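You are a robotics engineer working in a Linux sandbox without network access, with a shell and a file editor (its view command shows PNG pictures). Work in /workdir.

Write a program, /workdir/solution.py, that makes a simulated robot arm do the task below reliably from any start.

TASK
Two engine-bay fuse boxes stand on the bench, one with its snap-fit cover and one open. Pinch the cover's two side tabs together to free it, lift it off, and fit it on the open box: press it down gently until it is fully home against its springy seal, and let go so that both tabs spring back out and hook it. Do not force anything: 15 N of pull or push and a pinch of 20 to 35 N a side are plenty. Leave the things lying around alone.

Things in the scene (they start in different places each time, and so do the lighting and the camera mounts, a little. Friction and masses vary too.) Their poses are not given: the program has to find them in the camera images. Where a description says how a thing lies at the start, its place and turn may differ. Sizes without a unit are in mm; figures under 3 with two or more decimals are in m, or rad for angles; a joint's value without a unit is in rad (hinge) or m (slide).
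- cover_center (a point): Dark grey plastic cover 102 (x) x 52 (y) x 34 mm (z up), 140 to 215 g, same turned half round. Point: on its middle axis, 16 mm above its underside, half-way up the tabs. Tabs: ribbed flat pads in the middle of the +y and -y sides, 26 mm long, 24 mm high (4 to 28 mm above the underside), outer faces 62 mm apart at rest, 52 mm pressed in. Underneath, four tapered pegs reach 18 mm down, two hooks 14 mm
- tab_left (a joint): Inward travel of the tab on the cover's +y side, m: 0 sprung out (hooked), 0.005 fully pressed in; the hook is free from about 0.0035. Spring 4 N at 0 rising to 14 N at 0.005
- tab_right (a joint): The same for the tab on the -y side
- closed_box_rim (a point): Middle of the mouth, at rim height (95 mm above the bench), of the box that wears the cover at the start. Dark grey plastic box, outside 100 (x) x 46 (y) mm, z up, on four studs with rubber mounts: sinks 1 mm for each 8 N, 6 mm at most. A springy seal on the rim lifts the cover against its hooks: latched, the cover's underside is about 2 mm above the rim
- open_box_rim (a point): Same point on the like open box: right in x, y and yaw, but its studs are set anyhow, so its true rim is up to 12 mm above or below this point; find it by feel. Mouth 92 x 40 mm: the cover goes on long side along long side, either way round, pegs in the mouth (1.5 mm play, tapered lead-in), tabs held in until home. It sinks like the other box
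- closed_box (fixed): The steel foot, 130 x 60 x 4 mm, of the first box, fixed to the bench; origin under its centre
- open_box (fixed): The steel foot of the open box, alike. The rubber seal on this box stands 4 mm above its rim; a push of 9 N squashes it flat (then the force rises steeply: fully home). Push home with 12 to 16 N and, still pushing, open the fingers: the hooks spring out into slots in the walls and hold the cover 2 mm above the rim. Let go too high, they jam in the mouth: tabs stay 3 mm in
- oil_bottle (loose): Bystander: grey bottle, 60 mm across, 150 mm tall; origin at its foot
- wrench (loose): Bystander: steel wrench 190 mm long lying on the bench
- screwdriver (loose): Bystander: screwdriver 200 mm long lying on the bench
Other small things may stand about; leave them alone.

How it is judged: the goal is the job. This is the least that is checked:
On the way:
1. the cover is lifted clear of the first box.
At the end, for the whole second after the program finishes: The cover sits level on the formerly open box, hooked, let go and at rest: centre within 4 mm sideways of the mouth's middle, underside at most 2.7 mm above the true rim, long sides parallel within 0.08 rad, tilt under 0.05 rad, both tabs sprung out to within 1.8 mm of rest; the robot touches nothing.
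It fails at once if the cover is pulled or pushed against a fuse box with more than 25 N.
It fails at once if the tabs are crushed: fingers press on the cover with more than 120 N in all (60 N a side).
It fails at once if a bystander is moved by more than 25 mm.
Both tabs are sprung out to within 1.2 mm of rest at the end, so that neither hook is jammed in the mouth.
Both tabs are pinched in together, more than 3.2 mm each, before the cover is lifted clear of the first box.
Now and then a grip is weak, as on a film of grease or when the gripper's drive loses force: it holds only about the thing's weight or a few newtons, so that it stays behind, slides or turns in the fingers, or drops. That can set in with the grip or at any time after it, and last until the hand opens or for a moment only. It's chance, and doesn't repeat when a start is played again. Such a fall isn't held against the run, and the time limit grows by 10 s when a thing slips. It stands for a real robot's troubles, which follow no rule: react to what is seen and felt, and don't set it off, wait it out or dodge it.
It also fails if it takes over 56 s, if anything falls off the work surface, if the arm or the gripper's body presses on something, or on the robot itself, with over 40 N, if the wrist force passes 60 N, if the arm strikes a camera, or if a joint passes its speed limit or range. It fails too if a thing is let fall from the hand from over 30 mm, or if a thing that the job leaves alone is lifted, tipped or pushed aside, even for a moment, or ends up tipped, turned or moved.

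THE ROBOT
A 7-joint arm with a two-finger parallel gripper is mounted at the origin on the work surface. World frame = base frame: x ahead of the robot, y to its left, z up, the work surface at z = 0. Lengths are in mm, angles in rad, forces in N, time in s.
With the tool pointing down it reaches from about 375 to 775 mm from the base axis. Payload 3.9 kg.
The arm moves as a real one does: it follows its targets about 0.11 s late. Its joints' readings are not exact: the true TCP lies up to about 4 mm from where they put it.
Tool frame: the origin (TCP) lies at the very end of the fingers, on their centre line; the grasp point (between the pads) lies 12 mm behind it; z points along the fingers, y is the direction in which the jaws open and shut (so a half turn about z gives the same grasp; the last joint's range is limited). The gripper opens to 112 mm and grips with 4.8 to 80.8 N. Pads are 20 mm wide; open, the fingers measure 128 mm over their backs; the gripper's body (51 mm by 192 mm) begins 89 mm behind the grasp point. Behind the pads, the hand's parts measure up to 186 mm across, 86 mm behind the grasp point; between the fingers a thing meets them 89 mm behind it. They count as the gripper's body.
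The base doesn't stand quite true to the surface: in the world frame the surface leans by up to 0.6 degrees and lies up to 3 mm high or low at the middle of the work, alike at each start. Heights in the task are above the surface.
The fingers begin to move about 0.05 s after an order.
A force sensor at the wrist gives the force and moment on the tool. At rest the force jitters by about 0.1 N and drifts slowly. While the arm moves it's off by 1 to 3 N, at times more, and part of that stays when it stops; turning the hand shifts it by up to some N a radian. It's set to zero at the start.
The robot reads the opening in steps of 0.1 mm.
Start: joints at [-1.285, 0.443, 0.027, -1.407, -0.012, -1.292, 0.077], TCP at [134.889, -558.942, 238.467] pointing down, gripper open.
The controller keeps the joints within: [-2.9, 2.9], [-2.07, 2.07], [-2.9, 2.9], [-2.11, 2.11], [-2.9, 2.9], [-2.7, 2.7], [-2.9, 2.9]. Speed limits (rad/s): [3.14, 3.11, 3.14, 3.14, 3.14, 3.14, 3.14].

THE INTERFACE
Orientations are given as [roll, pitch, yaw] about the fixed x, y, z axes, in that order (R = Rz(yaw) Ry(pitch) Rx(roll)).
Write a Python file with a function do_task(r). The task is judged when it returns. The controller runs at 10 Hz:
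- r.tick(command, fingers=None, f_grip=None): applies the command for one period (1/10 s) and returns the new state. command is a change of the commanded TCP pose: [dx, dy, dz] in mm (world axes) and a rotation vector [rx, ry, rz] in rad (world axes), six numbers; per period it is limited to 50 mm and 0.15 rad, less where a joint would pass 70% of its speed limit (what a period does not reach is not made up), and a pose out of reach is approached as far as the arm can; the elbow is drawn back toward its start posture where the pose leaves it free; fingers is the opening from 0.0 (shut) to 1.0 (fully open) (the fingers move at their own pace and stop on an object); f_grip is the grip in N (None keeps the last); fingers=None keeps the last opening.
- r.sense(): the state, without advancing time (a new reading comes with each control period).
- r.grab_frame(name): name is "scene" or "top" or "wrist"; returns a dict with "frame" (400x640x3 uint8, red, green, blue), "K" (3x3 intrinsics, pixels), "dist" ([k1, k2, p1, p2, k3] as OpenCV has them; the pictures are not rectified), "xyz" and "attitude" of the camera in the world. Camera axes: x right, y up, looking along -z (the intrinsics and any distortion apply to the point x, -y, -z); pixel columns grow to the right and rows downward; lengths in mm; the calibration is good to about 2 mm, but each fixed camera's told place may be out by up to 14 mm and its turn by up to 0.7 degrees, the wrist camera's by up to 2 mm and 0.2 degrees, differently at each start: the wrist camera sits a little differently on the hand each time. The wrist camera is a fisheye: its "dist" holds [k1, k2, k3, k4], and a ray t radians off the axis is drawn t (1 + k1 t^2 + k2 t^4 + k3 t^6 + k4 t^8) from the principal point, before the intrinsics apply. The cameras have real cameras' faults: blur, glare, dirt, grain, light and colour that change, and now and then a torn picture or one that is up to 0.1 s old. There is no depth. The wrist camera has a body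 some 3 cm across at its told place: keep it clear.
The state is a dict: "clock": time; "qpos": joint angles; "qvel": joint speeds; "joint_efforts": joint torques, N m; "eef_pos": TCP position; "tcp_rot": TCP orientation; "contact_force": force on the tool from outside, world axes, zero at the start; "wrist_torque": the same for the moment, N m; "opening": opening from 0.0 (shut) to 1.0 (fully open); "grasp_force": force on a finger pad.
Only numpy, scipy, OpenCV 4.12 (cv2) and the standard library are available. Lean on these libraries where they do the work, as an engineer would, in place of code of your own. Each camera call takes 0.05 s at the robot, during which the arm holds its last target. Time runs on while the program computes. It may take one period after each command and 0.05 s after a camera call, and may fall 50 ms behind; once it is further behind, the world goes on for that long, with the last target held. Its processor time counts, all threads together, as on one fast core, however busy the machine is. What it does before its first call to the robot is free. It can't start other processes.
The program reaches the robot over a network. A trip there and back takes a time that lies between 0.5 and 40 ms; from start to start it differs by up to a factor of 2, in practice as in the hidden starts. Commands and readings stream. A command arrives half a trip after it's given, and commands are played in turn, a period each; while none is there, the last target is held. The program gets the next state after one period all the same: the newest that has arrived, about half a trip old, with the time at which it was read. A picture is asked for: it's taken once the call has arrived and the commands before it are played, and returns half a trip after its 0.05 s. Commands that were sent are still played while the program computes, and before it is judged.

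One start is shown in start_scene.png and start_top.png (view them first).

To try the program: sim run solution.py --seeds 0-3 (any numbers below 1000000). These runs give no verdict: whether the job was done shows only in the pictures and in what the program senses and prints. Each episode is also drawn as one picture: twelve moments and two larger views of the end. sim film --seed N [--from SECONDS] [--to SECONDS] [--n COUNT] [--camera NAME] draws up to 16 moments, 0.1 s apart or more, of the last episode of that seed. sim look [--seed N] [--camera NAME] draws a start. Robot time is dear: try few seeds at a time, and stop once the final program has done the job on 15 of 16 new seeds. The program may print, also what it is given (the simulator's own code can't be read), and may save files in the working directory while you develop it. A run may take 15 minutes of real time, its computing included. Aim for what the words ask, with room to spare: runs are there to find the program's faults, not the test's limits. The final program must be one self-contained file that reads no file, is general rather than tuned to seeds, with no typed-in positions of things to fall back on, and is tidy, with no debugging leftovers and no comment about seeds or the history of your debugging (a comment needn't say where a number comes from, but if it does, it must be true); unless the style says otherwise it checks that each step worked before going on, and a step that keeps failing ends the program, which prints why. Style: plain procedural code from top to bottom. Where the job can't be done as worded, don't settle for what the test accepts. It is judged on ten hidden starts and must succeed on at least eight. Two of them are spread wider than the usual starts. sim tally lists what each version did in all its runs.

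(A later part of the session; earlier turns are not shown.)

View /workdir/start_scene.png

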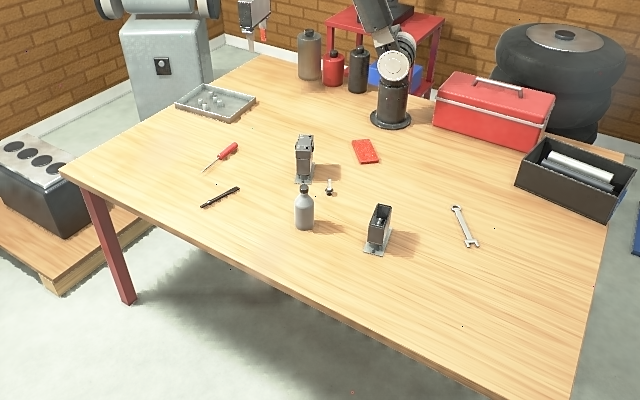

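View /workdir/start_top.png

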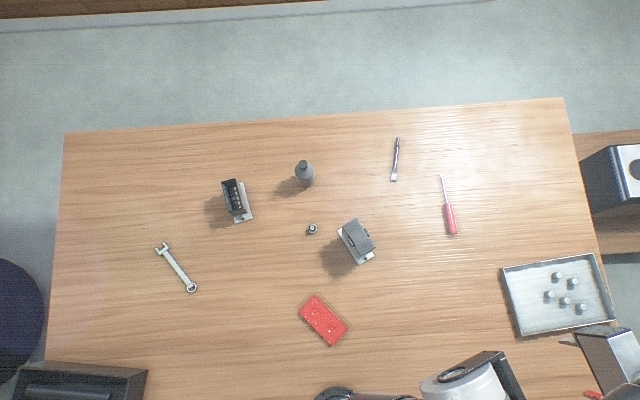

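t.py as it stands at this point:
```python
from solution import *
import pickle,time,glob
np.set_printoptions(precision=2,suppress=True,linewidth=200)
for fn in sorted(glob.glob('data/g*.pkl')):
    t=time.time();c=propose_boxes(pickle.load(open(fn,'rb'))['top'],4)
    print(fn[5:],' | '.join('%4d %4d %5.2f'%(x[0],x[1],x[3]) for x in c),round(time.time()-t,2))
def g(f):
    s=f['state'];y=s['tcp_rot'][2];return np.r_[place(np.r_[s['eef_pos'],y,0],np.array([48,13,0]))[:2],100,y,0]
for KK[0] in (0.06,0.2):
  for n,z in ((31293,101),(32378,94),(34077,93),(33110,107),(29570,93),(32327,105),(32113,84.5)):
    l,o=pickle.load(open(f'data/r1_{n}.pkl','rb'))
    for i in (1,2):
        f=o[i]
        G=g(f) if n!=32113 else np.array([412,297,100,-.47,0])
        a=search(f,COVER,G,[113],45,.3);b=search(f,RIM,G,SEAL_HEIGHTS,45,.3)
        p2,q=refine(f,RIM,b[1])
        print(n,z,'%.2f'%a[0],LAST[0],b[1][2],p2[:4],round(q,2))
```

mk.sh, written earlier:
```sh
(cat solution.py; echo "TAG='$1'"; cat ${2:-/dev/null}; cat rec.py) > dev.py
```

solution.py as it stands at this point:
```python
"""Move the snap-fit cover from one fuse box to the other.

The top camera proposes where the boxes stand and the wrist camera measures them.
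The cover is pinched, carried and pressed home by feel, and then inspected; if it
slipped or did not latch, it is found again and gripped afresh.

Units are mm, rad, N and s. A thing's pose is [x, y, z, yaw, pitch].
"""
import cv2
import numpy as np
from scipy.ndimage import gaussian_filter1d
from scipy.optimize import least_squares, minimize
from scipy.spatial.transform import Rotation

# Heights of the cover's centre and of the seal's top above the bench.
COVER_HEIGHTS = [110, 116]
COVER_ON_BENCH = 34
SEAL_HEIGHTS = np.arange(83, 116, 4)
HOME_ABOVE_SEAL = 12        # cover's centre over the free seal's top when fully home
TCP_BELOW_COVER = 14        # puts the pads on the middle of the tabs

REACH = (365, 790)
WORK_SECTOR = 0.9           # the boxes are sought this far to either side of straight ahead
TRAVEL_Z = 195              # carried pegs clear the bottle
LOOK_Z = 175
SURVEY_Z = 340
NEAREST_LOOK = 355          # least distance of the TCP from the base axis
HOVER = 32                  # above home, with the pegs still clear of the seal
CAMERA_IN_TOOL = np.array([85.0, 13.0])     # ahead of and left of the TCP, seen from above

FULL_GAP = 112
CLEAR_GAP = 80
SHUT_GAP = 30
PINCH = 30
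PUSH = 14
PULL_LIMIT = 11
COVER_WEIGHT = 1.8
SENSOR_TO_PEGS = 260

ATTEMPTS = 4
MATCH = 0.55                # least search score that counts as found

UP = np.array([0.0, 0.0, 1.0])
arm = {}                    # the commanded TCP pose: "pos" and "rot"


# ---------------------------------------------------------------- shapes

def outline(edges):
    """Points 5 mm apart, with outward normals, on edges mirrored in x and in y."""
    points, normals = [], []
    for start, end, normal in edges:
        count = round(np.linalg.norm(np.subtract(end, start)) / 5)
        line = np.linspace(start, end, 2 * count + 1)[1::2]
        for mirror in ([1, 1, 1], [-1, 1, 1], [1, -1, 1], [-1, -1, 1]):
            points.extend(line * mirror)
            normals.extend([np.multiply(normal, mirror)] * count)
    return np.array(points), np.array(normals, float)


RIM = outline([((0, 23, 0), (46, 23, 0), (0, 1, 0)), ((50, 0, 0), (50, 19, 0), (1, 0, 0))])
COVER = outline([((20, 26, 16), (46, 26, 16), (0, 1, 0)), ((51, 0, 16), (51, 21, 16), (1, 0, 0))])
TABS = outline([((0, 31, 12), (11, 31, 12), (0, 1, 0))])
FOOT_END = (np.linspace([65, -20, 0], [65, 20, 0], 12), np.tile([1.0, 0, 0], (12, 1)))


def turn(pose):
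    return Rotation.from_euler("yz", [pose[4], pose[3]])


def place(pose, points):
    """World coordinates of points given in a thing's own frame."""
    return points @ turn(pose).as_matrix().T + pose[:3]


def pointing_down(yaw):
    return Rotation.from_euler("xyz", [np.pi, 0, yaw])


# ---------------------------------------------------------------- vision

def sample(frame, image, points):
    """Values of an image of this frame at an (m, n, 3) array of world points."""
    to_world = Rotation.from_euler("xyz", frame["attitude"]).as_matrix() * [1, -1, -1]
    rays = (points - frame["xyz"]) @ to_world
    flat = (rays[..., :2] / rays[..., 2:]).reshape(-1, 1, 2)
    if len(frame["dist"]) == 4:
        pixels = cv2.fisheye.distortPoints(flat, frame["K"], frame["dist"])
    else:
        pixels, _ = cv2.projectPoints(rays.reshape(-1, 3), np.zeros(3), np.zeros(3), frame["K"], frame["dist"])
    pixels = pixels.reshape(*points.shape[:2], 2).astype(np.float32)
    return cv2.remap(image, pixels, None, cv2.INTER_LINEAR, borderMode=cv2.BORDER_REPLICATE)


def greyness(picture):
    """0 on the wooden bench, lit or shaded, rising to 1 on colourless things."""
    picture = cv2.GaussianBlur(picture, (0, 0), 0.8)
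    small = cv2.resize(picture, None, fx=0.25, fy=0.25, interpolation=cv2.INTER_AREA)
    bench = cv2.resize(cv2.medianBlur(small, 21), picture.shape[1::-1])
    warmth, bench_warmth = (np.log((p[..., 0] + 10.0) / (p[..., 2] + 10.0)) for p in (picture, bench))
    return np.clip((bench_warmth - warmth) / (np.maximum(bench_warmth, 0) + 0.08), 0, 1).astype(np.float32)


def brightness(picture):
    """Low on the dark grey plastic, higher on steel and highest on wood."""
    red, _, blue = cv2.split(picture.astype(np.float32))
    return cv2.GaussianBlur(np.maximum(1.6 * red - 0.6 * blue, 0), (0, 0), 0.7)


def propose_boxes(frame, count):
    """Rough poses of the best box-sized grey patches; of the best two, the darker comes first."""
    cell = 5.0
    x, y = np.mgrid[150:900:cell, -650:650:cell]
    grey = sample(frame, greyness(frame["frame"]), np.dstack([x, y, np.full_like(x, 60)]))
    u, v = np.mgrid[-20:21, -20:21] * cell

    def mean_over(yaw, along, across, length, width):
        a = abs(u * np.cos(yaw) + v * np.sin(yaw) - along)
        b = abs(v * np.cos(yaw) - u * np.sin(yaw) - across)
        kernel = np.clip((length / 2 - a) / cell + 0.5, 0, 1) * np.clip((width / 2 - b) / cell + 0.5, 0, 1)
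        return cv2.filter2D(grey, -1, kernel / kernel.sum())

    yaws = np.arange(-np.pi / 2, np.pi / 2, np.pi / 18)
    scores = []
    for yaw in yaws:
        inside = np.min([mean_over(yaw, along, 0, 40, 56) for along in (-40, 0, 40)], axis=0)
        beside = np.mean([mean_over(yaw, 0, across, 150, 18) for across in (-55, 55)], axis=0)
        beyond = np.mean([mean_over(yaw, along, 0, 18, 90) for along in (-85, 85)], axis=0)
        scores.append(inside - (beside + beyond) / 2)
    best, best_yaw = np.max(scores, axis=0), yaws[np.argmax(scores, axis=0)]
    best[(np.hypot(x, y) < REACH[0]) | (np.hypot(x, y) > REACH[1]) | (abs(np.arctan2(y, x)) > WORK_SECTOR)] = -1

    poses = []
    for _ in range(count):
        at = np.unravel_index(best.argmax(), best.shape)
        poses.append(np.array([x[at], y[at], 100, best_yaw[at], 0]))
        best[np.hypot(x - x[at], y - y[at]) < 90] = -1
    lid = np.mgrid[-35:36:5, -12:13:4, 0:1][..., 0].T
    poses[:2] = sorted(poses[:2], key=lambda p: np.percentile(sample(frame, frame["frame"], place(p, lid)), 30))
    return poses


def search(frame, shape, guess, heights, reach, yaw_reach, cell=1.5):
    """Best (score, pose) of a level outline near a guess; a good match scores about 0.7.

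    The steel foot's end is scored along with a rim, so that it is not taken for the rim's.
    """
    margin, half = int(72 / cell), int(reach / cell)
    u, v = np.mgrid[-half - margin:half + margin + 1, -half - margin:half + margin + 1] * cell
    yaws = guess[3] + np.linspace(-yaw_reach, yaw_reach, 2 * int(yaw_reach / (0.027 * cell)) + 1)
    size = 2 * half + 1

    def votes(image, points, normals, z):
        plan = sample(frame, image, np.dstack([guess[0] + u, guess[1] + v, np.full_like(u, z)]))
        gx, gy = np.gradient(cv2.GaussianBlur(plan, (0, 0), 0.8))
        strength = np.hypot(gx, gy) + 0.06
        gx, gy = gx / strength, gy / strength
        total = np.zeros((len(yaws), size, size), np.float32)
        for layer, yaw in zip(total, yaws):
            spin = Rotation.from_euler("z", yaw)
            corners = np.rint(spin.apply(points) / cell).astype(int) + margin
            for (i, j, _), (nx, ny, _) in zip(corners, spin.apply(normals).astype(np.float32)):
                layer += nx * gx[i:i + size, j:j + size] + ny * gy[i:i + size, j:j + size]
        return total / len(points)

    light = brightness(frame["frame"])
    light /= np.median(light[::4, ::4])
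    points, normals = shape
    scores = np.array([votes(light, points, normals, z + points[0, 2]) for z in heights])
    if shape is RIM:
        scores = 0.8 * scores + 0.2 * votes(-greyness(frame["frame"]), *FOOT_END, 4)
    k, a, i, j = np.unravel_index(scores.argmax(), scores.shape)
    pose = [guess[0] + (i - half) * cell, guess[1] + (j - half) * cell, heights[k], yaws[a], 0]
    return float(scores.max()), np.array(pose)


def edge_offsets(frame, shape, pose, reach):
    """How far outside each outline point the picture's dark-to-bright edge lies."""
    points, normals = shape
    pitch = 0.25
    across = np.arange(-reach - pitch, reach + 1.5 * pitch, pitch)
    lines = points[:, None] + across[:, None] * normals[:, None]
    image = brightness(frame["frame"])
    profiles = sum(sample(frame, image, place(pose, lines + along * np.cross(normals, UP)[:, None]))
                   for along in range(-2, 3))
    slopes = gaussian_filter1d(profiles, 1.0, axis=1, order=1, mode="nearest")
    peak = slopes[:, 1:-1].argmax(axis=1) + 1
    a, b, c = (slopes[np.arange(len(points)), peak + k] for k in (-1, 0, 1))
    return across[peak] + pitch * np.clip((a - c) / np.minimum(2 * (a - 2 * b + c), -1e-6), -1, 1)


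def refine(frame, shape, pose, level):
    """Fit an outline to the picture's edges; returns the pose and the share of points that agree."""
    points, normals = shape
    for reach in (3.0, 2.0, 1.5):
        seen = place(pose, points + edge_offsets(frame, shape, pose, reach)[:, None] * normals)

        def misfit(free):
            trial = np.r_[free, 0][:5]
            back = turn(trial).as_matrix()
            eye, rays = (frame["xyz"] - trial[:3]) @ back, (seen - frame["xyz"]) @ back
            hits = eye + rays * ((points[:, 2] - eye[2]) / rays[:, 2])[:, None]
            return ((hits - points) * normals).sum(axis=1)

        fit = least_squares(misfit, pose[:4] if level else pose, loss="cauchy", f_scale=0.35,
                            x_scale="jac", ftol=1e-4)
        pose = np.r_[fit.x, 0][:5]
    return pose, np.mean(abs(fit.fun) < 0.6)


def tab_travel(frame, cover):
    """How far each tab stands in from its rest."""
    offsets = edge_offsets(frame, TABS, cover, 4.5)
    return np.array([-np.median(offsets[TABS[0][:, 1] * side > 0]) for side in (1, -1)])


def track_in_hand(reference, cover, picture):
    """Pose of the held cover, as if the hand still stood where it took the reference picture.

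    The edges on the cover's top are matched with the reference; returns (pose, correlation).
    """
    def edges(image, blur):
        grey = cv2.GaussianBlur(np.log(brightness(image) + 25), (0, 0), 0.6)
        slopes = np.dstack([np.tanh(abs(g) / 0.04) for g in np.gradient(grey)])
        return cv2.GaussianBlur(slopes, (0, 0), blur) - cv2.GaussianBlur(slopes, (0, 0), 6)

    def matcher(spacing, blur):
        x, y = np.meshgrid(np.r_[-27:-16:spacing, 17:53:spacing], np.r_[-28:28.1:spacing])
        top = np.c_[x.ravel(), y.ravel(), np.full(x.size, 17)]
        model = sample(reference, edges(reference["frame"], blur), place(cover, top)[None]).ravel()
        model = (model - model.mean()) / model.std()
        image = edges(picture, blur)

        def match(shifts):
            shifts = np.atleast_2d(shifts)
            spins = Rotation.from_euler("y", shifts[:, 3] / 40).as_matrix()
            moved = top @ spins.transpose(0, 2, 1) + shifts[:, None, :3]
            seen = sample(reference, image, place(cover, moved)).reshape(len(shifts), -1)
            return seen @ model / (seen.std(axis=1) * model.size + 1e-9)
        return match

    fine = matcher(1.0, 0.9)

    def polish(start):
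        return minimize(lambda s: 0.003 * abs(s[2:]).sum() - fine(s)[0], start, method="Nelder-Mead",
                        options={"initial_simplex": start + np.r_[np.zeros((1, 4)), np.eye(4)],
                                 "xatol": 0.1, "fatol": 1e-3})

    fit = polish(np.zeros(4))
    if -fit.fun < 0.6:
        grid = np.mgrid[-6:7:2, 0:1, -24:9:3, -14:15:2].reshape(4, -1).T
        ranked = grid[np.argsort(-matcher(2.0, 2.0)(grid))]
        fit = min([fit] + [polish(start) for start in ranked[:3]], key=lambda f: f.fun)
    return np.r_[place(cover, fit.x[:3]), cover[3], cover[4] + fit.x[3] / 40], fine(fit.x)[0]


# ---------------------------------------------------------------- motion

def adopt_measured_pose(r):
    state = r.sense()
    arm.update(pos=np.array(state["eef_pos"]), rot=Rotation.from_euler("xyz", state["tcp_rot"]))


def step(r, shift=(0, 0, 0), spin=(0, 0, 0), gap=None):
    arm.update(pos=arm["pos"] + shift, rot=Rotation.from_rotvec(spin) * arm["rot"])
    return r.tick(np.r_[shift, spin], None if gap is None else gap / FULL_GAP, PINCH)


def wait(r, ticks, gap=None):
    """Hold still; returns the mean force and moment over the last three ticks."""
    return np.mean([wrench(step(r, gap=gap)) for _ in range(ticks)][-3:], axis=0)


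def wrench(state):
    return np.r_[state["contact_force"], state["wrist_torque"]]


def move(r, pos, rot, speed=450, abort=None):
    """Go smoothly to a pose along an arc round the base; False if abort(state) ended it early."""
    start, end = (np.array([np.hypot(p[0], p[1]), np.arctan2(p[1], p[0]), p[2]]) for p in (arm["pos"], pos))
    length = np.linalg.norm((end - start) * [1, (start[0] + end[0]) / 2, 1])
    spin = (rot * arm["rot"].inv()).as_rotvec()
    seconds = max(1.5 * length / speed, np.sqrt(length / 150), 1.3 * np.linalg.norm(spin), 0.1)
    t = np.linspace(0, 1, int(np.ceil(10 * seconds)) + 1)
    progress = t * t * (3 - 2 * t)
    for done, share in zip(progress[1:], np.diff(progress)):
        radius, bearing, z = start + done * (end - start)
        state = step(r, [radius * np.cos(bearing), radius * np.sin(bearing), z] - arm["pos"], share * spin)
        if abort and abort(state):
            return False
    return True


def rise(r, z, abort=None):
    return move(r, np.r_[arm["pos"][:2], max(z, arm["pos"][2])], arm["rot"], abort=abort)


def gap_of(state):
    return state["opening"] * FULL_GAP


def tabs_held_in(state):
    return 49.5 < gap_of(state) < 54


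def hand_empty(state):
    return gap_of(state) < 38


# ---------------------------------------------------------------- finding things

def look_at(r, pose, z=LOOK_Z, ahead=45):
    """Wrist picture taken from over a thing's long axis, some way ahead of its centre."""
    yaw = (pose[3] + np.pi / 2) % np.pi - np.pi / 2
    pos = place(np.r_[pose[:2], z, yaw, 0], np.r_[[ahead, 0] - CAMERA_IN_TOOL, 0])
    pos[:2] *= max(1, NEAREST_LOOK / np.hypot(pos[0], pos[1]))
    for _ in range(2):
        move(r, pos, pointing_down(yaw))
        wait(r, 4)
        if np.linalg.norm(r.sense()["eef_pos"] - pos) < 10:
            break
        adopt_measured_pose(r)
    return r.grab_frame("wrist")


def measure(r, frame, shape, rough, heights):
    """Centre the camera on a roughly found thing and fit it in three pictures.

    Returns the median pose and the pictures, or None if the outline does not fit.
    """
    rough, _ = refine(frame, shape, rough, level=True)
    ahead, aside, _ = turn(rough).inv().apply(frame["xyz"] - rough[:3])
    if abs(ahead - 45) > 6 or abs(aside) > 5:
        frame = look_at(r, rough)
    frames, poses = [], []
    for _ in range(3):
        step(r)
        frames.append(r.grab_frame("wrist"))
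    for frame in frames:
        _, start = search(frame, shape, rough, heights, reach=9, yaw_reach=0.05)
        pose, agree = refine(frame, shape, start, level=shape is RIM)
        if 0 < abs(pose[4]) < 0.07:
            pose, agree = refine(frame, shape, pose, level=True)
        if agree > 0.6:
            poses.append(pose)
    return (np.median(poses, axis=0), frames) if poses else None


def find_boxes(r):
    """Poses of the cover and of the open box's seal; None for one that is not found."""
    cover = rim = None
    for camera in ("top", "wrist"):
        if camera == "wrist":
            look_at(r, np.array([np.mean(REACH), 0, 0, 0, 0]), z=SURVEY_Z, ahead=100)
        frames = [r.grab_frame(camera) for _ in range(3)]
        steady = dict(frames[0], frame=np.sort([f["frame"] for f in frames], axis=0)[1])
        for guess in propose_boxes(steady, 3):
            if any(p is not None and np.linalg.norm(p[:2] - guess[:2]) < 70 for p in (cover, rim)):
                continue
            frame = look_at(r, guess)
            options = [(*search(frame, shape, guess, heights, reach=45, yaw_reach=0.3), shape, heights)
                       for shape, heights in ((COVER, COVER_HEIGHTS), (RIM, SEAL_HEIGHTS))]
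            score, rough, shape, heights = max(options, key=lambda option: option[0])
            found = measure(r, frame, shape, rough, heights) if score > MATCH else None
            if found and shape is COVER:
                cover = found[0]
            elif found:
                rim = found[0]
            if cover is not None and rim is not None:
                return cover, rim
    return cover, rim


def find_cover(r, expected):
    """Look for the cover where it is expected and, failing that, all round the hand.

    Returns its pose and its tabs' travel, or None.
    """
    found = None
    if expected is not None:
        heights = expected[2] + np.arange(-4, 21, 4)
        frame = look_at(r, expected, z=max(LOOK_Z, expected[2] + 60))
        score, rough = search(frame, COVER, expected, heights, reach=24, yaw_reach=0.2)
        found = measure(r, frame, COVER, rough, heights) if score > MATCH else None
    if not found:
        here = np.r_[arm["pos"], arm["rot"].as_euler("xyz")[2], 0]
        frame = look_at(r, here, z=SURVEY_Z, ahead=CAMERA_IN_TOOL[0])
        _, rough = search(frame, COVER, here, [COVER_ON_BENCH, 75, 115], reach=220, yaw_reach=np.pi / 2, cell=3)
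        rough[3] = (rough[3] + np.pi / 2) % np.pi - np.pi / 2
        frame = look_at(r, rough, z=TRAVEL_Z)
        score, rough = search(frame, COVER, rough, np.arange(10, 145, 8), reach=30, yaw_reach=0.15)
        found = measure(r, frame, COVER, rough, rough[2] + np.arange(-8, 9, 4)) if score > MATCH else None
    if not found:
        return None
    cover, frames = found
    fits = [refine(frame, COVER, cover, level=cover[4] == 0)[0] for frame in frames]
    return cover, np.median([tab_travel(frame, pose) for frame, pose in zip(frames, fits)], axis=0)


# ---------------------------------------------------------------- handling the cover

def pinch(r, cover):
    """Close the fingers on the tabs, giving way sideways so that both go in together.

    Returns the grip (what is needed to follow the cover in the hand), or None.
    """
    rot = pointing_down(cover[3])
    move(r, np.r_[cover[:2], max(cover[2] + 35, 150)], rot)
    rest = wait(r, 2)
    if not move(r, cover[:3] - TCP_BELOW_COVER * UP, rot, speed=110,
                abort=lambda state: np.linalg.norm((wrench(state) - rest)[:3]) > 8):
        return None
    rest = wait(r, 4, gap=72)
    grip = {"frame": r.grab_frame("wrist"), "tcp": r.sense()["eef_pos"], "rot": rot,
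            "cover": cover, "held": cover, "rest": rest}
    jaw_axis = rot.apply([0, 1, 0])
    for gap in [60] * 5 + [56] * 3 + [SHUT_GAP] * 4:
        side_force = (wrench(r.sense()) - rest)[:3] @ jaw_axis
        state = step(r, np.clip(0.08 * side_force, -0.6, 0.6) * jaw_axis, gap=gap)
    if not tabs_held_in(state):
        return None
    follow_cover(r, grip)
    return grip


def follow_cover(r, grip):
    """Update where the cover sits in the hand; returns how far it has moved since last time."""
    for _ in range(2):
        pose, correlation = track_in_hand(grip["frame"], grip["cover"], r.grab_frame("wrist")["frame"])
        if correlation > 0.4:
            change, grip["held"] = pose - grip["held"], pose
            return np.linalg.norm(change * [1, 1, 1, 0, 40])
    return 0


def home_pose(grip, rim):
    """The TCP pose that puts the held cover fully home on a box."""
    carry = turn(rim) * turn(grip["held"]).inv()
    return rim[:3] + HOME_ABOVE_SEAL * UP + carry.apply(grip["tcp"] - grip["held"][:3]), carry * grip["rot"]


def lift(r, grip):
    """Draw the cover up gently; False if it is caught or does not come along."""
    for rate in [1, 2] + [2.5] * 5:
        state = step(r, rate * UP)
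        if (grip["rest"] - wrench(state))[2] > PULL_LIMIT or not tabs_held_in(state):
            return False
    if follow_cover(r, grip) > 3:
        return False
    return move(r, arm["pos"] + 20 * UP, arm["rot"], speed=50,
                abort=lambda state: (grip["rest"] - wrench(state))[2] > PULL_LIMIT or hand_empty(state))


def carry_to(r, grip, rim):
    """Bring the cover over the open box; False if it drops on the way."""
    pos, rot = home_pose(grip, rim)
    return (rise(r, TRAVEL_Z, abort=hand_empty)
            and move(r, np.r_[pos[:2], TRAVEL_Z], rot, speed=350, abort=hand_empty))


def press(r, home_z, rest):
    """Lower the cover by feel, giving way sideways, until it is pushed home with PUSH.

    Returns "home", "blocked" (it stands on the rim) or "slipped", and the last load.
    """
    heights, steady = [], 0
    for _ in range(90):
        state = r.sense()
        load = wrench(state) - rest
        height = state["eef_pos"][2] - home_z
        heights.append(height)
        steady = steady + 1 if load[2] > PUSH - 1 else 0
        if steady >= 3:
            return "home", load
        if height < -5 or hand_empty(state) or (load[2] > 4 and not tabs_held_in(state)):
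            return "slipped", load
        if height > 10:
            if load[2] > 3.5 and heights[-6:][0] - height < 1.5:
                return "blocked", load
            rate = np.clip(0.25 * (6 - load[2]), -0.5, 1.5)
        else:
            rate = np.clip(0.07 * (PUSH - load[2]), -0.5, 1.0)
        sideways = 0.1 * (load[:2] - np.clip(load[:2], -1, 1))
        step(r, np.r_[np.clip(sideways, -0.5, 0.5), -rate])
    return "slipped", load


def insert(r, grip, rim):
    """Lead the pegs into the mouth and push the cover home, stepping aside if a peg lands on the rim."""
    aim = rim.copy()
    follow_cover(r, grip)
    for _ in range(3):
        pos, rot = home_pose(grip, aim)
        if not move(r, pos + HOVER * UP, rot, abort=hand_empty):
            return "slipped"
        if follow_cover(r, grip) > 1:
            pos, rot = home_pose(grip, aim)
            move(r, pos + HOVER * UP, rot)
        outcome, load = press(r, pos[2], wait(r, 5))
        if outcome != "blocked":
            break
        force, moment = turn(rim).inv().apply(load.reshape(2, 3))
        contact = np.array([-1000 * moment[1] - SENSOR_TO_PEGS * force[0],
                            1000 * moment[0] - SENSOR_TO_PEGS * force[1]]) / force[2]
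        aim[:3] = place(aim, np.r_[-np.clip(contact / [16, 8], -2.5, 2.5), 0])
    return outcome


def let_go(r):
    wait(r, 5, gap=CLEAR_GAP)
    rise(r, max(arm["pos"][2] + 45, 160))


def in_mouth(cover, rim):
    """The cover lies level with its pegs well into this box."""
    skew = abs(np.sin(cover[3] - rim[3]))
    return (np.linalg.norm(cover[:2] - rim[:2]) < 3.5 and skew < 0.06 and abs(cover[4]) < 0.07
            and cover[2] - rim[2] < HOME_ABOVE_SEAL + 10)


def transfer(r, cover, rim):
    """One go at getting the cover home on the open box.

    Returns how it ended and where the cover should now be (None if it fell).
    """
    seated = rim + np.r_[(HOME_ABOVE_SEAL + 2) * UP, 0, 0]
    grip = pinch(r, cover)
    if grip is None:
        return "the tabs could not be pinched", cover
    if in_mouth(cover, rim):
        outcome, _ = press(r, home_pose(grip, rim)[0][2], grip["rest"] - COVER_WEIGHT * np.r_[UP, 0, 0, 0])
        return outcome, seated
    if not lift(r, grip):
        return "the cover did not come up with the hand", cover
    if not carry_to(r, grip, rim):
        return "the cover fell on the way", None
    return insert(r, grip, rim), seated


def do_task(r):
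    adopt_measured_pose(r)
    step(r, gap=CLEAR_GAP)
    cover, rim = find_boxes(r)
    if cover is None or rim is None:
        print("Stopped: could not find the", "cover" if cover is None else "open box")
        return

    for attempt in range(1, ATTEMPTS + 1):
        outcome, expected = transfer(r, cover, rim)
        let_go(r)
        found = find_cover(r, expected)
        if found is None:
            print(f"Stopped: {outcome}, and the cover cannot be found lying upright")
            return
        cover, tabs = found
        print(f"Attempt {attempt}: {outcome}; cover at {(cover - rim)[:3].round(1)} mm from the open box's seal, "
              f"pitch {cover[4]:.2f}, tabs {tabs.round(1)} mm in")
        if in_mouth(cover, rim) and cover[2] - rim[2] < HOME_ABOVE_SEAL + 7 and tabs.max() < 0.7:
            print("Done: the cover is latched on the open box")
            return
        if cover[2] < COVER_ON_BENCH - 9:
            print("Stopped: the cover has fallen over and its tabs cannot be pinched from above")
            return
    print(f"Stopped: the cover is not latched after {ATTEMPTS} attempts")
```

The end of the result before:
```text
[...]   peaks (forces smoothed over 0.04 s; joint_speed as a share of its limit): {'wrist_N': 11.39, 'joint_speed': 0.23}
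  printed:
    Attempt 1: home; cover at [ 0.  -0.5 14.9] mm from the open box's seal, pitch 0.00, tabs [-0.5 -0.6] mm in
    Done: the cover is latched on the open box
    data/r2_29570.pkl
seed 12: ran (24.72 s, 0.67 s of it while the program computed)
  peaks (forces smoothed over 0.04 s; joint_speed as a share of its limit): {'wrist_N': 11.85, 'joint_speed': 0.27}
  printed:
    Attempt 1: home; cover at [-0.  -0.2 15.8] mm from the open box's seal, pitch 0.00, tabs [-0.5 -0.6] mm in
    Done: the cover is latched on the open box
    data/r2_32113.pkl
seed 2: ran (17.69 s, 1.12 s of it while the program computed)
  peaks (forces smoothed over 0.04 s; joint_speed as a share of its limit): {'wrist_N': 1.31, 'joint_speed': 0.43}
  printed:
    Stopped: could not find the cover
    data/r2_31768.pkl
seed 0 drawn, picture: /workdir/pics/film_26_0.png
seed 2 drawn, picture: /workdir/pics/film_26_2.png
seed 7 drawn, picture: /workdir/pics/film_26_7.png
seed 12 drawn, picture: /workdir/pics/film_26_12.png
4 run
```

```bash
cd /workdir; cat > t.py <<'E'
from solution import *
import pickle,time,glob
np.set_printoptions(precision=2,suppress=True,linewidth=200)
def g(f):
    s=f['state'];y=s['tcp_rot'][2];return np.r_[place(np.r_[s['eef_pos'],y,0],np.array([40,13,0]))[:2],100,y,0]
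ims=[]
for n in (32327,31768):
    l,o=pickle.load(open(f'data/r2_{n}.pkl','rb')); last=None;row=[]
    for i,f in enumerate(o):
        if last is not None and np.linalg.norm(last-f['xyz'])<30: continue
        last=f['xyz'];row.append(cv2.resize(f['frame'][...,::-1],None,fx=.75,fy=.75))
        if f['name']=='top' or f['xyz'][2]>450: print(n,i,'prop',propose_boxes(f,3)); continue
        a=search(f,COVER,g(f),COVER_HEIGHTS,45,.3);b=search(f,RIM,g(f),SEAL_HEIGHTS,45,.3)
        print(n,i,f['state']['clock'],g(f),a,b)
    ims+=(row+[row[0]*0]*8)[:8]
cv2.imwrite('m.png',np.vstack([np.hstack(ims[i:i+4]) for i in range(0,16,4)]))
E
python3 t.py
```

View /workdir/m.png

```text
32327 0 prop [array([560.  , -45.  , 100.  ,   0.17,   0.  ]), array([595., 180., 100.,   0.,   0.]), array([500., 350., 100.,   0.,   0.])]
32327 3 3.3833 [558.98 -45.85 100.     0.17   0.  ] (0.4277763366699219, array([573.98, -47.35, 110.  ,   0.26,   0.  ])) (0.6904811859130859, array([567.98, -45.85, 107.  ,   0.26,   0.  ]))
32327 8 6.6583 [595.17 179.04 100.    -0.     0.  ] (0.27810904383659363, array([608.67, 174.54, 116.  ,  -0.3 ,   0.  ])) (0.24971091747283936, array([589.17, 149.04,  83.  ,  -0.3 ,   0.  ]))
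32327 9 8.4167 [499.65 348.82 100.    -0.     0.  ] (0.17447000741958618, array([528.15, 384.82, 116.  ,   0.08,   0.  ])) (0.2500079870223999, array([543.15, 384.82, 107.  ,   0.04,   0.  ]))
32327 10 prop [array([565.  , -45.  , 100.  ,   0.35,   0.  ]), array([335., 180., 100.,   0.,   0.]), array([ 310.  , -285.  ,  100.  ,   -1.22,    0.  ])]
32327 14 13.3 [346.49 190.81 100.    -0.     0.  ] (0.08615952730178833, array([301.49, 226.81, 116.  ,   0.26,   0.  ])) (0.11780281364917755, array([389.99, 151.81,  91.  ,  -0.  ,   0.  ]))
32327 15 15.6667 [ 315.4  -280.42  100.     -1.22    0.  ] (0.06675953418016434, array([ 307.9 , -238.42,  110.  ,   -1.35,    0.  ])) (0.050144582986831665, array([ 334.9 , -311.92,   83.  ,   -1.52,    0.  ]))
31768 0 prop [array([ 525.  , -150.  ,  100.  ,   -0.52,    0.  ]), array([555.  , 255.  , 100.  ,  -0.35,   0.  ]), array([ 605. , -370. ,  100. ,    0.7,    0. ])]
31768 3 3.075 [ 523.12 -150.5   100.     -0.52    0.  ] (0.4880976676940918, array([ 526.12, -162.5 ,  110.  ,   -0.57,    0.  ])) (0.6808492541313171, array([ 520.12, -153.5 ,  103.  ,   -0.52,    0.  ]))
31768 7 5.9417 [555.55 254.03 100.    -0.18   0.  ] (0.5450029373168945, array([543.55, 246.53, 116.  ,  -0.48,   0.  ])) (0.3566168546676636, array([543.55, 249.53, 115.  ,  -0.48,   0.  ]))
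31768 8 8.875 [ 588.87 -382.33  100.      0.7     0.  ] (0.23750339448451996, array([ 581.37, -373.33,  116.  ,    0.4 ,    0.  ])) (0.23062333464622498, array([ 594.87, -401.83,   99.  ,    0.4 ,    0.  ]))
31768 9 prop [array([ 540.  , -165.  ,  100.  ,    0.52,    0.  ]), array([ 310. , -285. ,  100. ,   -1.4,    0. ]), array([320.  , 180.  , 100.  ,  -1.57,   0.  ])]
31768 13 13.85 [ 315.22 -270.25  100.     -1.22    0.  ] (0.10627786070108414, array([ 274.72, -300.25,  116.  ,   -1.39,    0.  ])) (0.1087602898478508, array([ 270.22, -292.75,  115.  ,   -1.52,    0.  ]))
31768 14 16.3 [318.79 178.92 100.    -1.57   0.  ] (0.14413993060588837, array([297.79, 144.42, 110.  ,  -1.49,   0.  ])) (0.15753307938575745, array([273.79, 133.92, 115.  ,  -1.53,   0.  ]))
```

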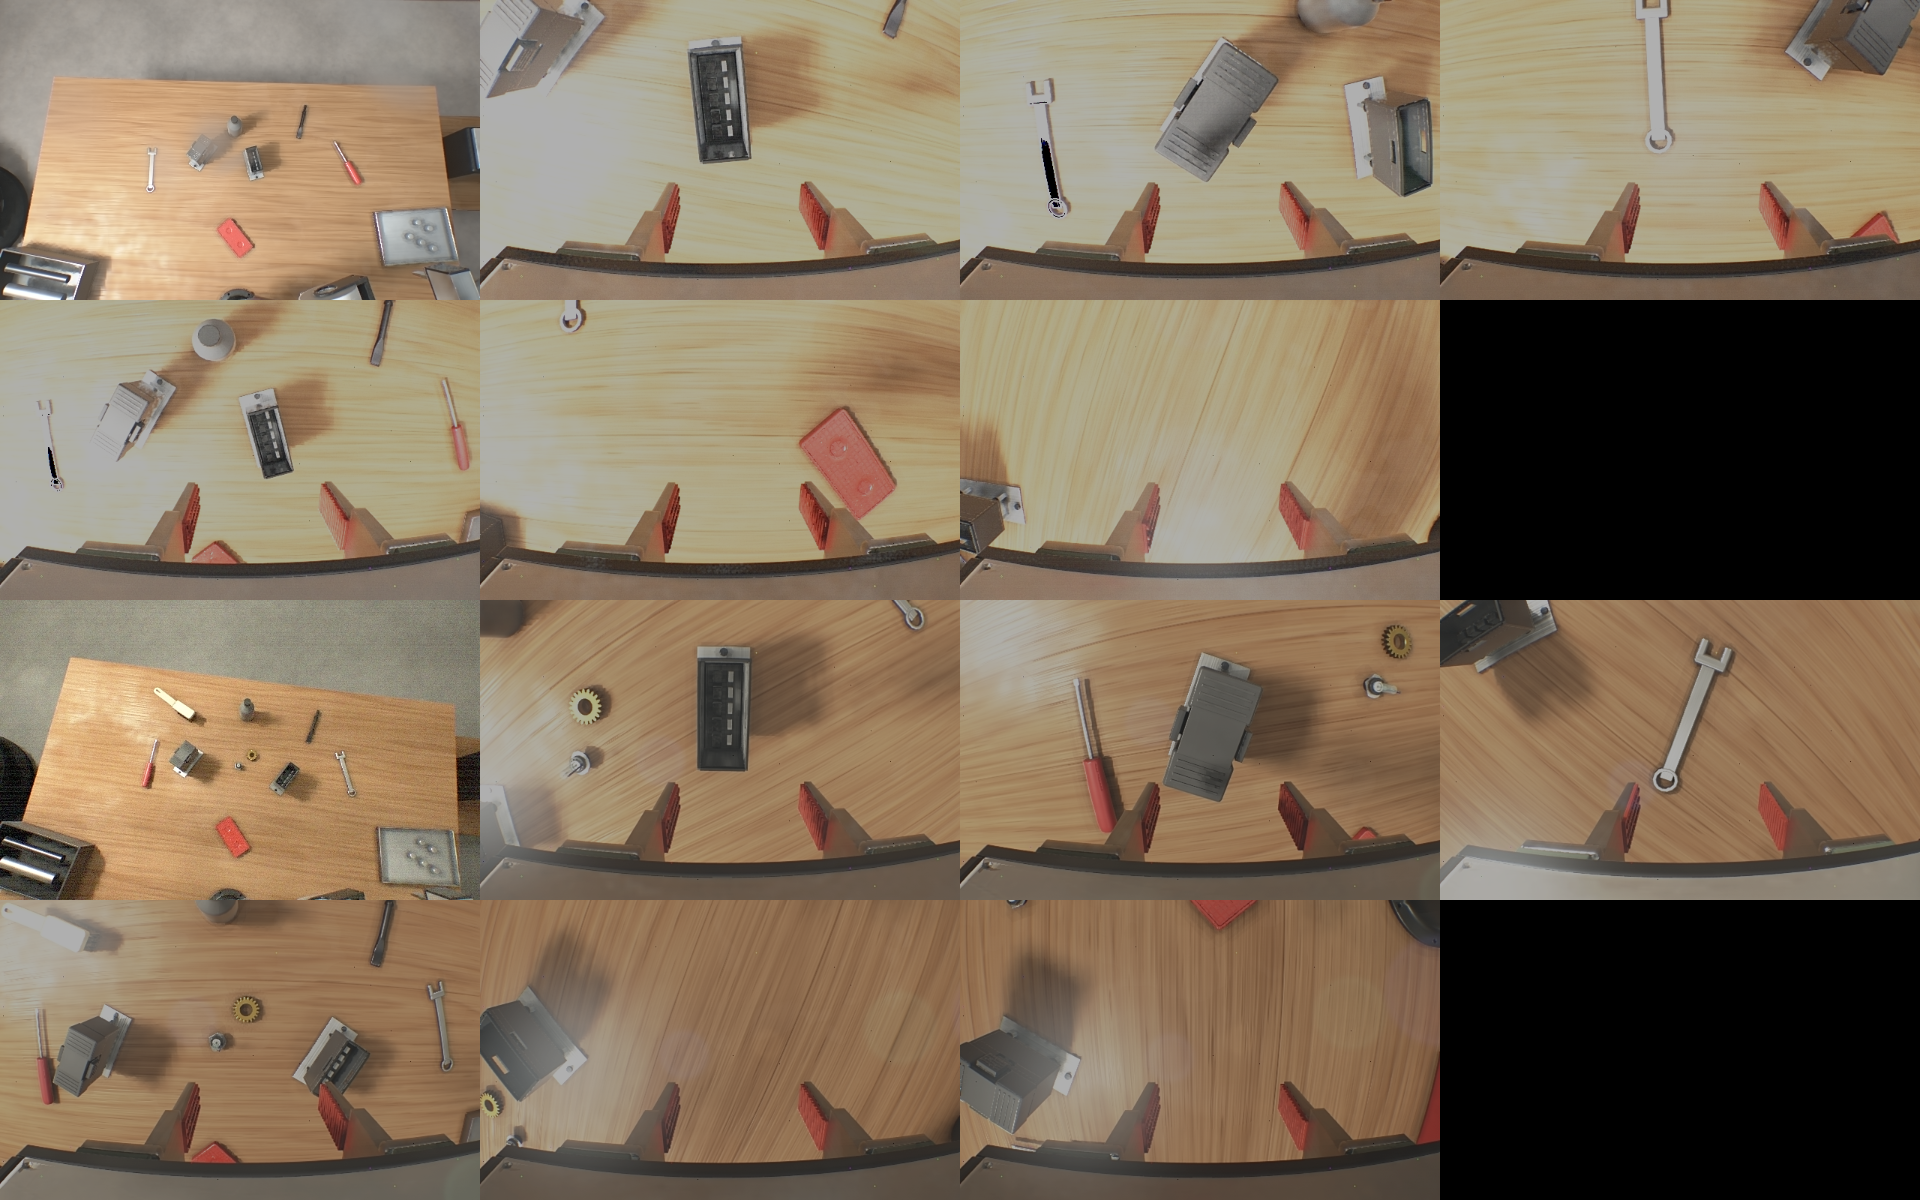

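```bash
cd /workdir; python3 - <<'E'
s=open('solution.py').read()
a=s.index('def look_at('); b=s.index('# ---------------------------------------------------------------- handling')
s=s[:a]+'''def forwards(pose):
    """The same level pose, turned half round if need be, so that its x axis leads away from the robot."""
    return np.r_[pose[:3], (pose[3] + np.pi / 2) % np.pi - np.pi / 2, 0]


def look_at(r, pose, z=LOOK_Z, ahead=LOOK_AHEAD):
    """Wrist picture taken from over a thing's long axis, some way ahead of its centre."""
    pos = place(np.r_[pose[:2], z, pose[3], 0], np.r_[[ahead, 0] - CAMERA_IN_TOOL, 0])
    pos[:2] *= max(1, NEAREST_LOOK / np.hypot(pos[0], pos[1]))
    for _ in range(2):
        move(r, pos, pointing_down(pose[3]))
        wait(r, 4)
        if np.linalg.norm(r.sense()["eef_pos"] - pos) < 10:
            break
        adopt_measured_pose(r)
    return r.grab_frame("wrist")


def survey(r, centre, shape, heights, reach):
    """Rough pose of the best match for an outline in a wide area, seen from high up."""
    frame = look_at(r, centre, z=SURVEY_Z, ahead=CAMERA_IN_TOOL[0])
    return forwards(search(frame, shape, centre, heights, reach, yaw_reach=np.pi / 2, cell=3)[1])


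def examine(r, guess, kinds, z=LOOK_Z):
    """Look closely at a place and measure whichever of the (shape, heights) kinds stands there.

    Returns the shape, its median pose in three pictures and those pictures, or None.
    """
    frame = look_at(r, guess, z)
    matches = []
    for shape, heights in kinds:
        _, rough = search(frame, shape, guess, heights[1::2], reach=45, yaw_reach=np.pi / 2, cell=2.5)
        matches.append((*search(frame, shape, rough, heights, reach=9, yaw_reach=0.09), shape, heights))
    score, rough, shape, heights = max(matches, key=lambda match: match[0])
    if score < MATCH:
        return None

    rough = forwards(refine(frame, shape, rough, level=True)[0])
    ahead, aside, _ = turn(rough).inv().apply(frame["xyz"] - rough[:3])
    if abs(ahead - LOOK_AHEAD) > 6 or abs(aside) > 5 or abs(rough[3] - guess[3]) > 0.1:
        look_at(r, rough, z)
    frames, poses = [], []
    for _ in range(3):
        step(r)
        frames.append(r.grab_frame("wrist"))
    for frame in frames:
        _, start = search(frame, shape, rough, heights, reach=9, yaw_reach=0.05)
        pose, agree = refine(frame, shape, start, level=shape is RIM)
        if 0 < abs(pose[4]) < 0.07:
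            pose, agree = refine(frame, shape, pose, level=True)
        if agree > 0.6:
            poses.append(pose)
    return (shape, np.median(poses, axis=0), frames) if poses else None


def find_boxes(r):
    """Poses of the cover and of the open box's seal; None for one that is not found."""
    kinds = [(COVER, COVER_HEIGHTS), (RIM, SEAL_HEIGHTS)]
    frames = [r.grab_frame("top") for _ in range(3)]
    steady = dict(frames[0], frame=np.sort([frame["frame"] for frame in frames], axis=0)[1])
    guesses = propose_boxes(steady)
    middle = np.array([np.mean(REACH) - 30, 0, 0, 0, 0])
    cover = rim = None
    for _ in range(4):
        if guesses:
            guess = guesses.pop(0)
        else:
            shape, heights = kinds[0] if cover is None else kinds[1]
            guess = survey(r, middle, shape, heights[1::3], reach=380)
        found = examine(r, guess, kinds)
        if found and found[0] is COVER:
            cover = found[1]
        elif found:
            rim = found[1]
        if cover is not None and rim is not None:
            break
    return cover, rim


def find_cover(r, expected):
    """Look for the cover where it is expected and, failing that, all round the hand.

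    Returns its pose and its tabs' travel, or None.
    """
    found = None
    if expected is not None:
        found = examine(r, expected, [(COVER, expected[2] + np.arange(-4, 21, 4))], max(LOOK_Z, expected[2] + 60))
    if not found:
        here = np.r_[arm["pos"], arm["rot"].as_euler("xyz")[2], 0]
        rise(r, TRAVEL_Z)
        guess = survey(r, here, COVER, [COVER_ON_BENCH, 115], reach=220)
        found = examine(r, guess, [(COVER, np.arange(12, 145, 5))], TRAVEL_Z)
    if not found:
        return None
    _, cover, frames = found
    travels = [tab_travel(frame, refine(frame, COVER, cover, level=cover[4] == 0)[0]) for frame in frames]
    return cover, np.median(travels, axis=0)


'''+s[b:]
s=s.replace("COVER_HEIGHTS = [110, 116]","COVER_HEIGHTS = [109, 113, 117]")
s=s.replace("SURVEY_Z = 340\n","LOOK_AHEAD = 45             # from here the foot's end stands well apart from the rim's\nSURVEY_Z = 340\n")
s=s.replace('''def propose_boxes(frame, count):
    """Rough poses of the best box-sized grey patches; of the best two, the darker comes first."""''','''def propose_boxes(frame):
    """Rough poses of the two best box-sized grey patches, the darker (likely the open box) first."""''')
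s=s.replace("for _ in range(count):\n        at","for _ in range(2):\n        at")
s=s.replace('''    poses[:2] = sorted(poses[:2], key=lambda p: np.percentile(sample(frame, frame["frame"], place(p, lid)), 30))
    return poses''','''    return sorted(poses, key=lambda pose: np.percentile(sample(frame, frame["frame"], place(pose, lid)), 30))''')
open('solution.py','w').write(s)
E
cat > t.py <<'E'
from solution import *
import pickle,time,glob
np.set_printoptions(precision=2,suppress=True,linewidth=200)
def g(f):
    s=f['state'];y=s['tcp_rot'][2];return np.r_[place(np.r_[s['eef_pos'],y,0],np.array([40,13,0]))[:2],100,y,0]
for n,idx,sv in ((32327,(3,8,9),10),(31768,(3,7,8),9)):
    l,o=pickle.load(open(f'data/r2_{n}.pkl','rb'))
    for i in idx:
        f=o[i];t=time.time()
        for sh,h in [(COVER, COVER_HEIGHTS), (RIM, SEAL_HEIGHTS)]:
            sc,ro=search(f,sh,g(f),h[1::2],45,np.pi/2,2.5); print(n,i,round(sc,2),search(f,sh,ro,h,9,.09),time.time()-t)
    for sh,h in [(COVER, COVER_HEIGHTS), (RIM, SEAL_HEIGHTS)]:
        t=time.time();print('survey',search(o[sv],sh,np.array([547,0,0,0,0]),h[1::3],380,np.pi/2,3),time.time()-t)
E
OMP_NUM_THREADS=1 python3 t.py
```

```text
32327 3 0.45 (0.44356682896614075, array([573.98, -48.35, 109.  ,   0.27,   0.  ])) 0.04101681709289551
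32327 3 0.7 (0.6627210378646851, array([568.98, -44.35, 111.  ,   0.24,   0.  ])) 0.214447021484375
32327 8 0.64 (0.6386033892631531, array([601.17, 166.54, 113.  ,  -0.59,   0.  ])) 0.03685450553894043
32327 8 0.45 (0.4090293049812317, array([603.67, 168.04, 115.  ,  -0.59,   0.  ])) 0.21053409576416016
32327 9 0.17 (0.18163448572158813, array([528.15, 383.82, 117.  ,   0.07,   0.  ])) 0.03669309616088867
32327 9 0.24 (0.19668753445148468, array([529.65, 321.82, 115.  ,   1.52,   0.  ])) 0.21189045906066895
survey (0.5448721647262573, array([574.  , -42.  , 113.  ,   0.25,   0.  ])) 0.13657832145690918
survey (0.7012119293212891, array([565.  , -42.  ,  99.  ,   0.33,   0.  ])) 0.6775984764099121
31768 3 0.53 (0.4985334575176239, array([ 526.62, -162.  ,  109.  ,   -0.57,    0.  ])) 0.02307891845703125
31768 3 0.67 (0.6873981356620789, array([ 520.62, -153.  ,  103.  ,   -0.55,    0.  ])) 0.143538236618042
31768 7 0.57 (0.5594723224639893, array([543.05, 246.53, 117.  ,  -0.52,   0.  ])) 0.030878543853759766
31768 7 0.37 (0.3631678819656372, array([544.05, 250.03, 115.  ,  -0.49,   0.  ])) 0.15694808959960938
31768 8 0.23 (0.22241348028182983, array([ 607.87, -368.33,  109.  ,    0.22,    0.  ])) 0.021672487258911133
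31768 8 0.26 (0.24559953808784485, array([ 609.87, -396.33,  115.  ,    0.38,    0.  ])) 0.13533449172973633
survey (0.4291427433490753, array([ 547.  , -120.  ,  113.  ,   -0.83,    0.  ])) 0.11410379409790039
survey (0.48375752568244934, array([ 523.  , -150.  ,  111.  ,   -0.58,    0.  ])) 0.5399596691131592
```

```bash
cd /workdir; cat > t.py <<'E'
from solution import *
import solution,pickle,time,glob,lib
np.set_printoptions(precision=2,suppress=True,linewidth=200)
G=solution.greyness
def g2(p):
    g=G(p); g[290:]=0; g[:,[0,-1]]=0; g[0]=0; return g
solution.greyness=g2
ims=[]
for n,sv in ((32327,10),(31768,9)):
    l,o=pickle.load(open(f'data/r2_{n}.pkl','rb')); print(propose_boxes(o[sv])); ims.append(cv2.cvtColor((g2(o[sv]['frame'])*255).astype(np.uint8),cv2.COLOR_GRAY2BGR))
f=o[7]
p,q=refine(f,COVER,np.array([543.05, 246.53, 117.  ,  -0.52,0]),True);print(p,q)
off=edge_offsets(f,COVER,p,2); 
a=lib.draw(f,lib.project(f,place(p,COVER[0])),off,4,(70,270,250,430))
cv2.imwrite('m.png',np.hstack([np.vstack(ims),a]))
E
OMP_NUM_THREADS=1 python3 t.py
```

View /workdir/m.png

```text
[array([565.  , -45.  , 100.  ,   0.35,   0.  ]), array([605.  , 185.  , 100.  ,   0.87,   0.  ])]
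[array([ 540.  , -165.  ,  100.  ,    0.52,    0.  ]), array([735.  , 285.  , 100.  ,   1.22,   0.  ])]
[541.57 247.36 111.08  -0.49   0.  ] 1.0
```

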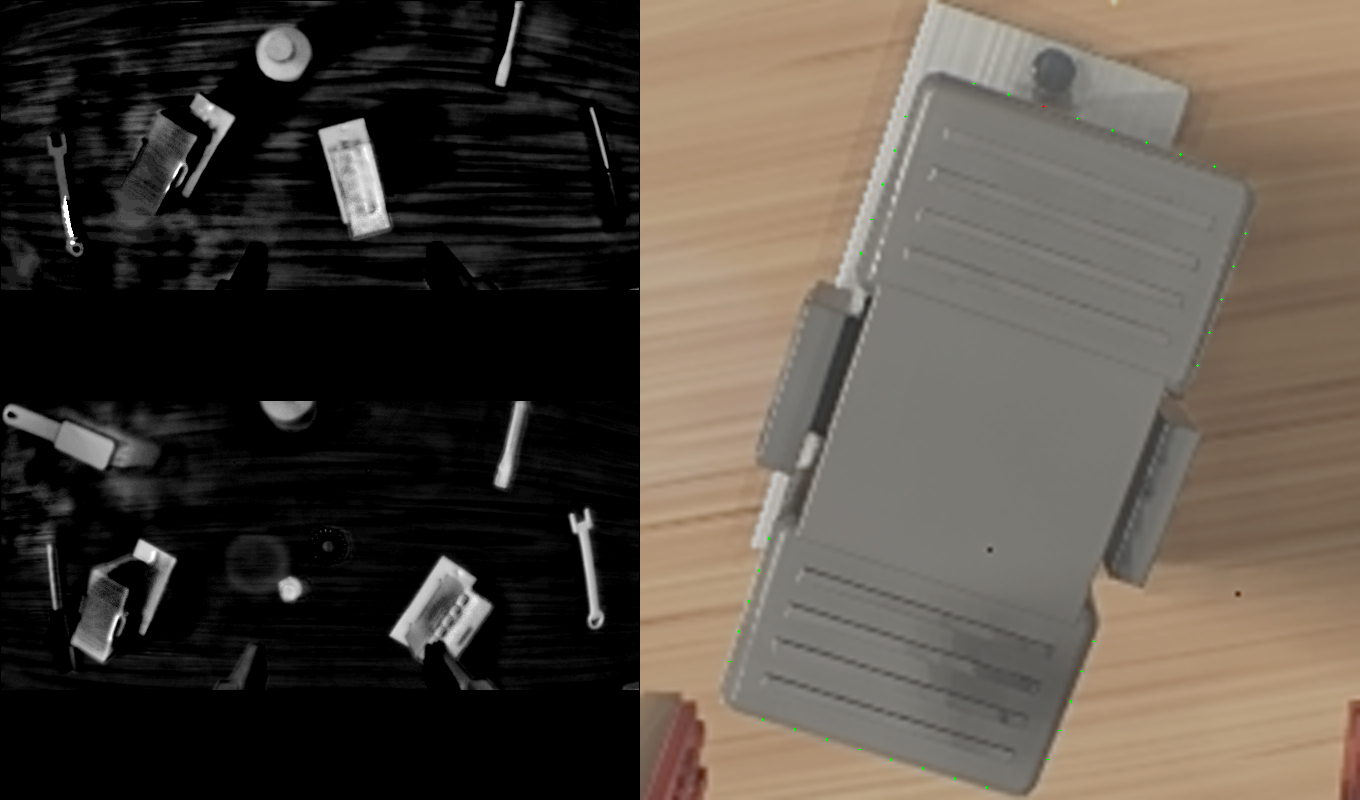

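```bash
cd /workdir; python3 - <<'E'
s=open('solution.py').read()
s=s.replace("def search(frame, shape, guess, heights, reach, yaw_reach, cell=1.5):","def search(frame, shape, guess, heights, reach, yaw_reach, cell=1.5, avoid=None):")
s=s.replace('''    k, a, i, j = np.unravel''','''    if avoid is not None:
        taken = np.hypot(guess[0] + u - avoid[0], guess[1] + v - avoid[1]) < 80
        scores[..., taken[margin:-margin, margin:-margin]] = 0
    k, a, i, j = np.unravel''')
s=s.replace("def survey(r, centre, shape, heights, reach):","def survey(r, centre, shape, heights, reach, avoid=None):")
s=s.replace("yaw_reach=np.pi / 2, cell=3)[1]","np.pi / 2, cell=3, avoid=avoid)[1]")
s=s.replace('''        else:
            shape, heights = kinds[0] if cover is None else kinds[1]
            guess = survey(r, middle, shape, heights[1::3], reach=380)
        found = examine(r, guess, kinds)
''','''        elif cover is None:
            guess = survey(r, middle, COVER, COVER_HEIGHTS[1:2], reach=380, avoid=rim)
        else:
            guess = survey(r, middle, RIM, SEAL_HEIGHTS[1::3], reach=380, avoid=cover)
        found = examine(r, guess, COVER_HEIGHTS)
''')
s=s.replace("    kinds = [(COVER, COVER_HEIGHTS), (RIM, SEAL_HEIGHTS)]\n","")
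s=s.replace('''def examine(r, guess, kinds, z=LOOK_Z):
    """Look closely at a place and measure whichever of the (shape, heights) kinds stands there.

    Returns the shape,''','''def examine(r, guess, cover_heights, z=LOOK_Z):
    """Look closely at a place and measure the cover or the open box, whichever stands there.

    Returns its shape,''')
s=s.replace("for shape, heights in kinds:","for shape, heights in ((COVER, cover_heights), (RIM, SEAL_HEIGHTS)):")
s=s.replace("[(COVER, expected[2] + np.arange(-4, 21, 4))]","expected[2] + np.arange(-4, 21, 4)")
s=s.replace("[(COVER, np.arange(12, 145, 5))]","np.arange(12, 145, 5)")
s=s.replace("    if not found:\n","    if not found or found[0] is not COVER:\n")
s=s.replace("MATCH = 0.55","MATCH = 0.42")
open('solution.py','w').write(s)
E
cat > t.py <<'E'
from solution import *
import pickle,time,glob
np.set_printoptions(precision=2,suppress=True,linewidth=200)
for n,av,sv in ((32327,(568,-44),10),(31768,(520,-153),9)):
    l,o=pickle.load(open(f'data/r2_{n}.pkl','rb'))
    print('survey',search(o[sv],COVER,np.array([547,0,0,0,0]),[113],380,np.pi/2,3,av))
E
python3 t.py; sh mk.sh 3; sim run dev.py --seeds 0,2,3,5,6,8
```

```text
survey (0.4004911184310913, array([ 376.  , -291.  ,  113.  ,   -1.57,    0.  ]))
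survey (0.4057549238204956, array([532.  , 255.  , 113.  ,  -1.41,   0.  ]))
seed 0: ran (47.69 s, 1.78 s of it while the program computed)
  peaks (forces smoothed over 0.04 s; joint_speed as a share of its limit): {'wrist_N': 12.93, 'joint_speed': 0.42}
  printed:
    Attempt 1: home; cover at [-0.   0.5 15.3] mm from the open box's seal, pitch 0.00, tabs [0.3 2.8] mm in
    Attempt 2: home; cover at [-0.   0.5 15.3] mm from the open box's seal, pitch 0.00, tabs [0.2 2.8] mm in
    Attempt 3: home; cover at [-0.   0.3 15.3] mm from the open box's seal, pitch 0.00, tabs [0.3 0.9] mm in
    Attempt 4: home; cover at [ 0.   0.2 15.1] mm from the open box's seal, pitch 0.00, tabs [0.2 2.7] mm in
    Stopped: the cover is not latched after 4 attempts
    data/r3_32327.pkl
seed 2: ran (23.63 s, 1.07 s of it while the program computed)
  peaks (forces smoothed over 0.04 s; joint_speed as a share of its limit): {'wrist_N': 13.11, 'joint_speed': 0.27}
  printed:
    Attempt 1: home; cover at [-0.6  0.  17.4] mm from the open box's seal, pitch 0.00, tabs [-0.1 -0.7] mm in
    Done: the cover is latched on the open box
    data/r3_31768.pkl
seed 3: ran (49.14 s, 1.79 s of it while the program computed)
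  peaks (forces smoothed over 0.04 s; joint_speed as a share of its limit): {'wrist_N': 12.21, 'joint_speed': 0.34}
  printed:
    Attempt 1: home; cover at [-0.4 -0.6 14.4] mm from the open box's seal, pitch 0.00, tabs [-0.5  3.7] mm in
    Attempt 2: home; cover at [-0.4 -0.8 14.7] mm from the open box's seal, pitch 0.00, tabs [-0.5  3.9] mm in
    Attempt 3: home; cover at [-0.5 -0.7 14.9] mm from the open box's seal, pitch 0.00, tabs [-0.4  3.8] mm in
    Attempt 4: home; cover at [-0.5 -0.7 14.9] mm from the open box's seal, pitch 0.00, tabs [-0.4  3.8] mm in
    Stopped: the cover is not latched after 4 attempts
    data/r3_34541.pkl
seed 5: ran (24.94 s, 0.99 s of it while the program computed)
  peaks (forces smoothed over 0.04 s; joint_speed as a share of its limit): {'wrist_N': 11.77, 'joint_speed': 0.32}
  printed:
    Attempt 1: home; cover at [-0.4 -0.4 14.3] mm from the open box's seal, pitch 0.00, tabs [-0.6 -0.7] mm in
    Done: the cover is latched on the open box
    data/r3_32069.pkl
seed 6: ran (24.17 s, 0.96 s of it while the program computed)
  peaks (forces smoothed over 0.04 s; joint_speed as a share of its limit): {'wrist_N': 13.25, 'joint_speed': 0.22}
  printed:
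    Attempt 1: home; cover at [-0.1 -0.2 13.2] mm from the open box's seal, pitch 0.00, tabs [-0.6 -0.7] mm in
    Done: the cover is latched on the open box
    data/r3_30918.pkl
seed 8: ran (24.69 s, 0.94 s of it while the program computed)
  peaks (forces smoothed over 0.04 s; joint_speed as a share of its limit): {'wrist_N': 14.73, 'joint_speed': 0.19}
  printed:
    Attempt 1: home; cover at [-0.5 -0.4 13.9] mm from the open box's seal, pitch 0.00, tabs [-0.8 -0.7] mm in
    Done: the cover is latched on the open box
    data/r3_31656.pkl
seed 0 drawn, picture: /workdir/pics/film_32_0.png
seed 2 drawn, picture: /workdir/pics/film_32_2.png
seed 3 drawn, picture: /workdir/pics/film_32_3.png
seed 5 drawn, picture: /workdir/pics/film_32_5.png
seed 6 drawn, picture: /workdir/pics/film_32_6.png
seed 8 drawn, picture: /workdir/pics/film_32_8.png
6 run
```

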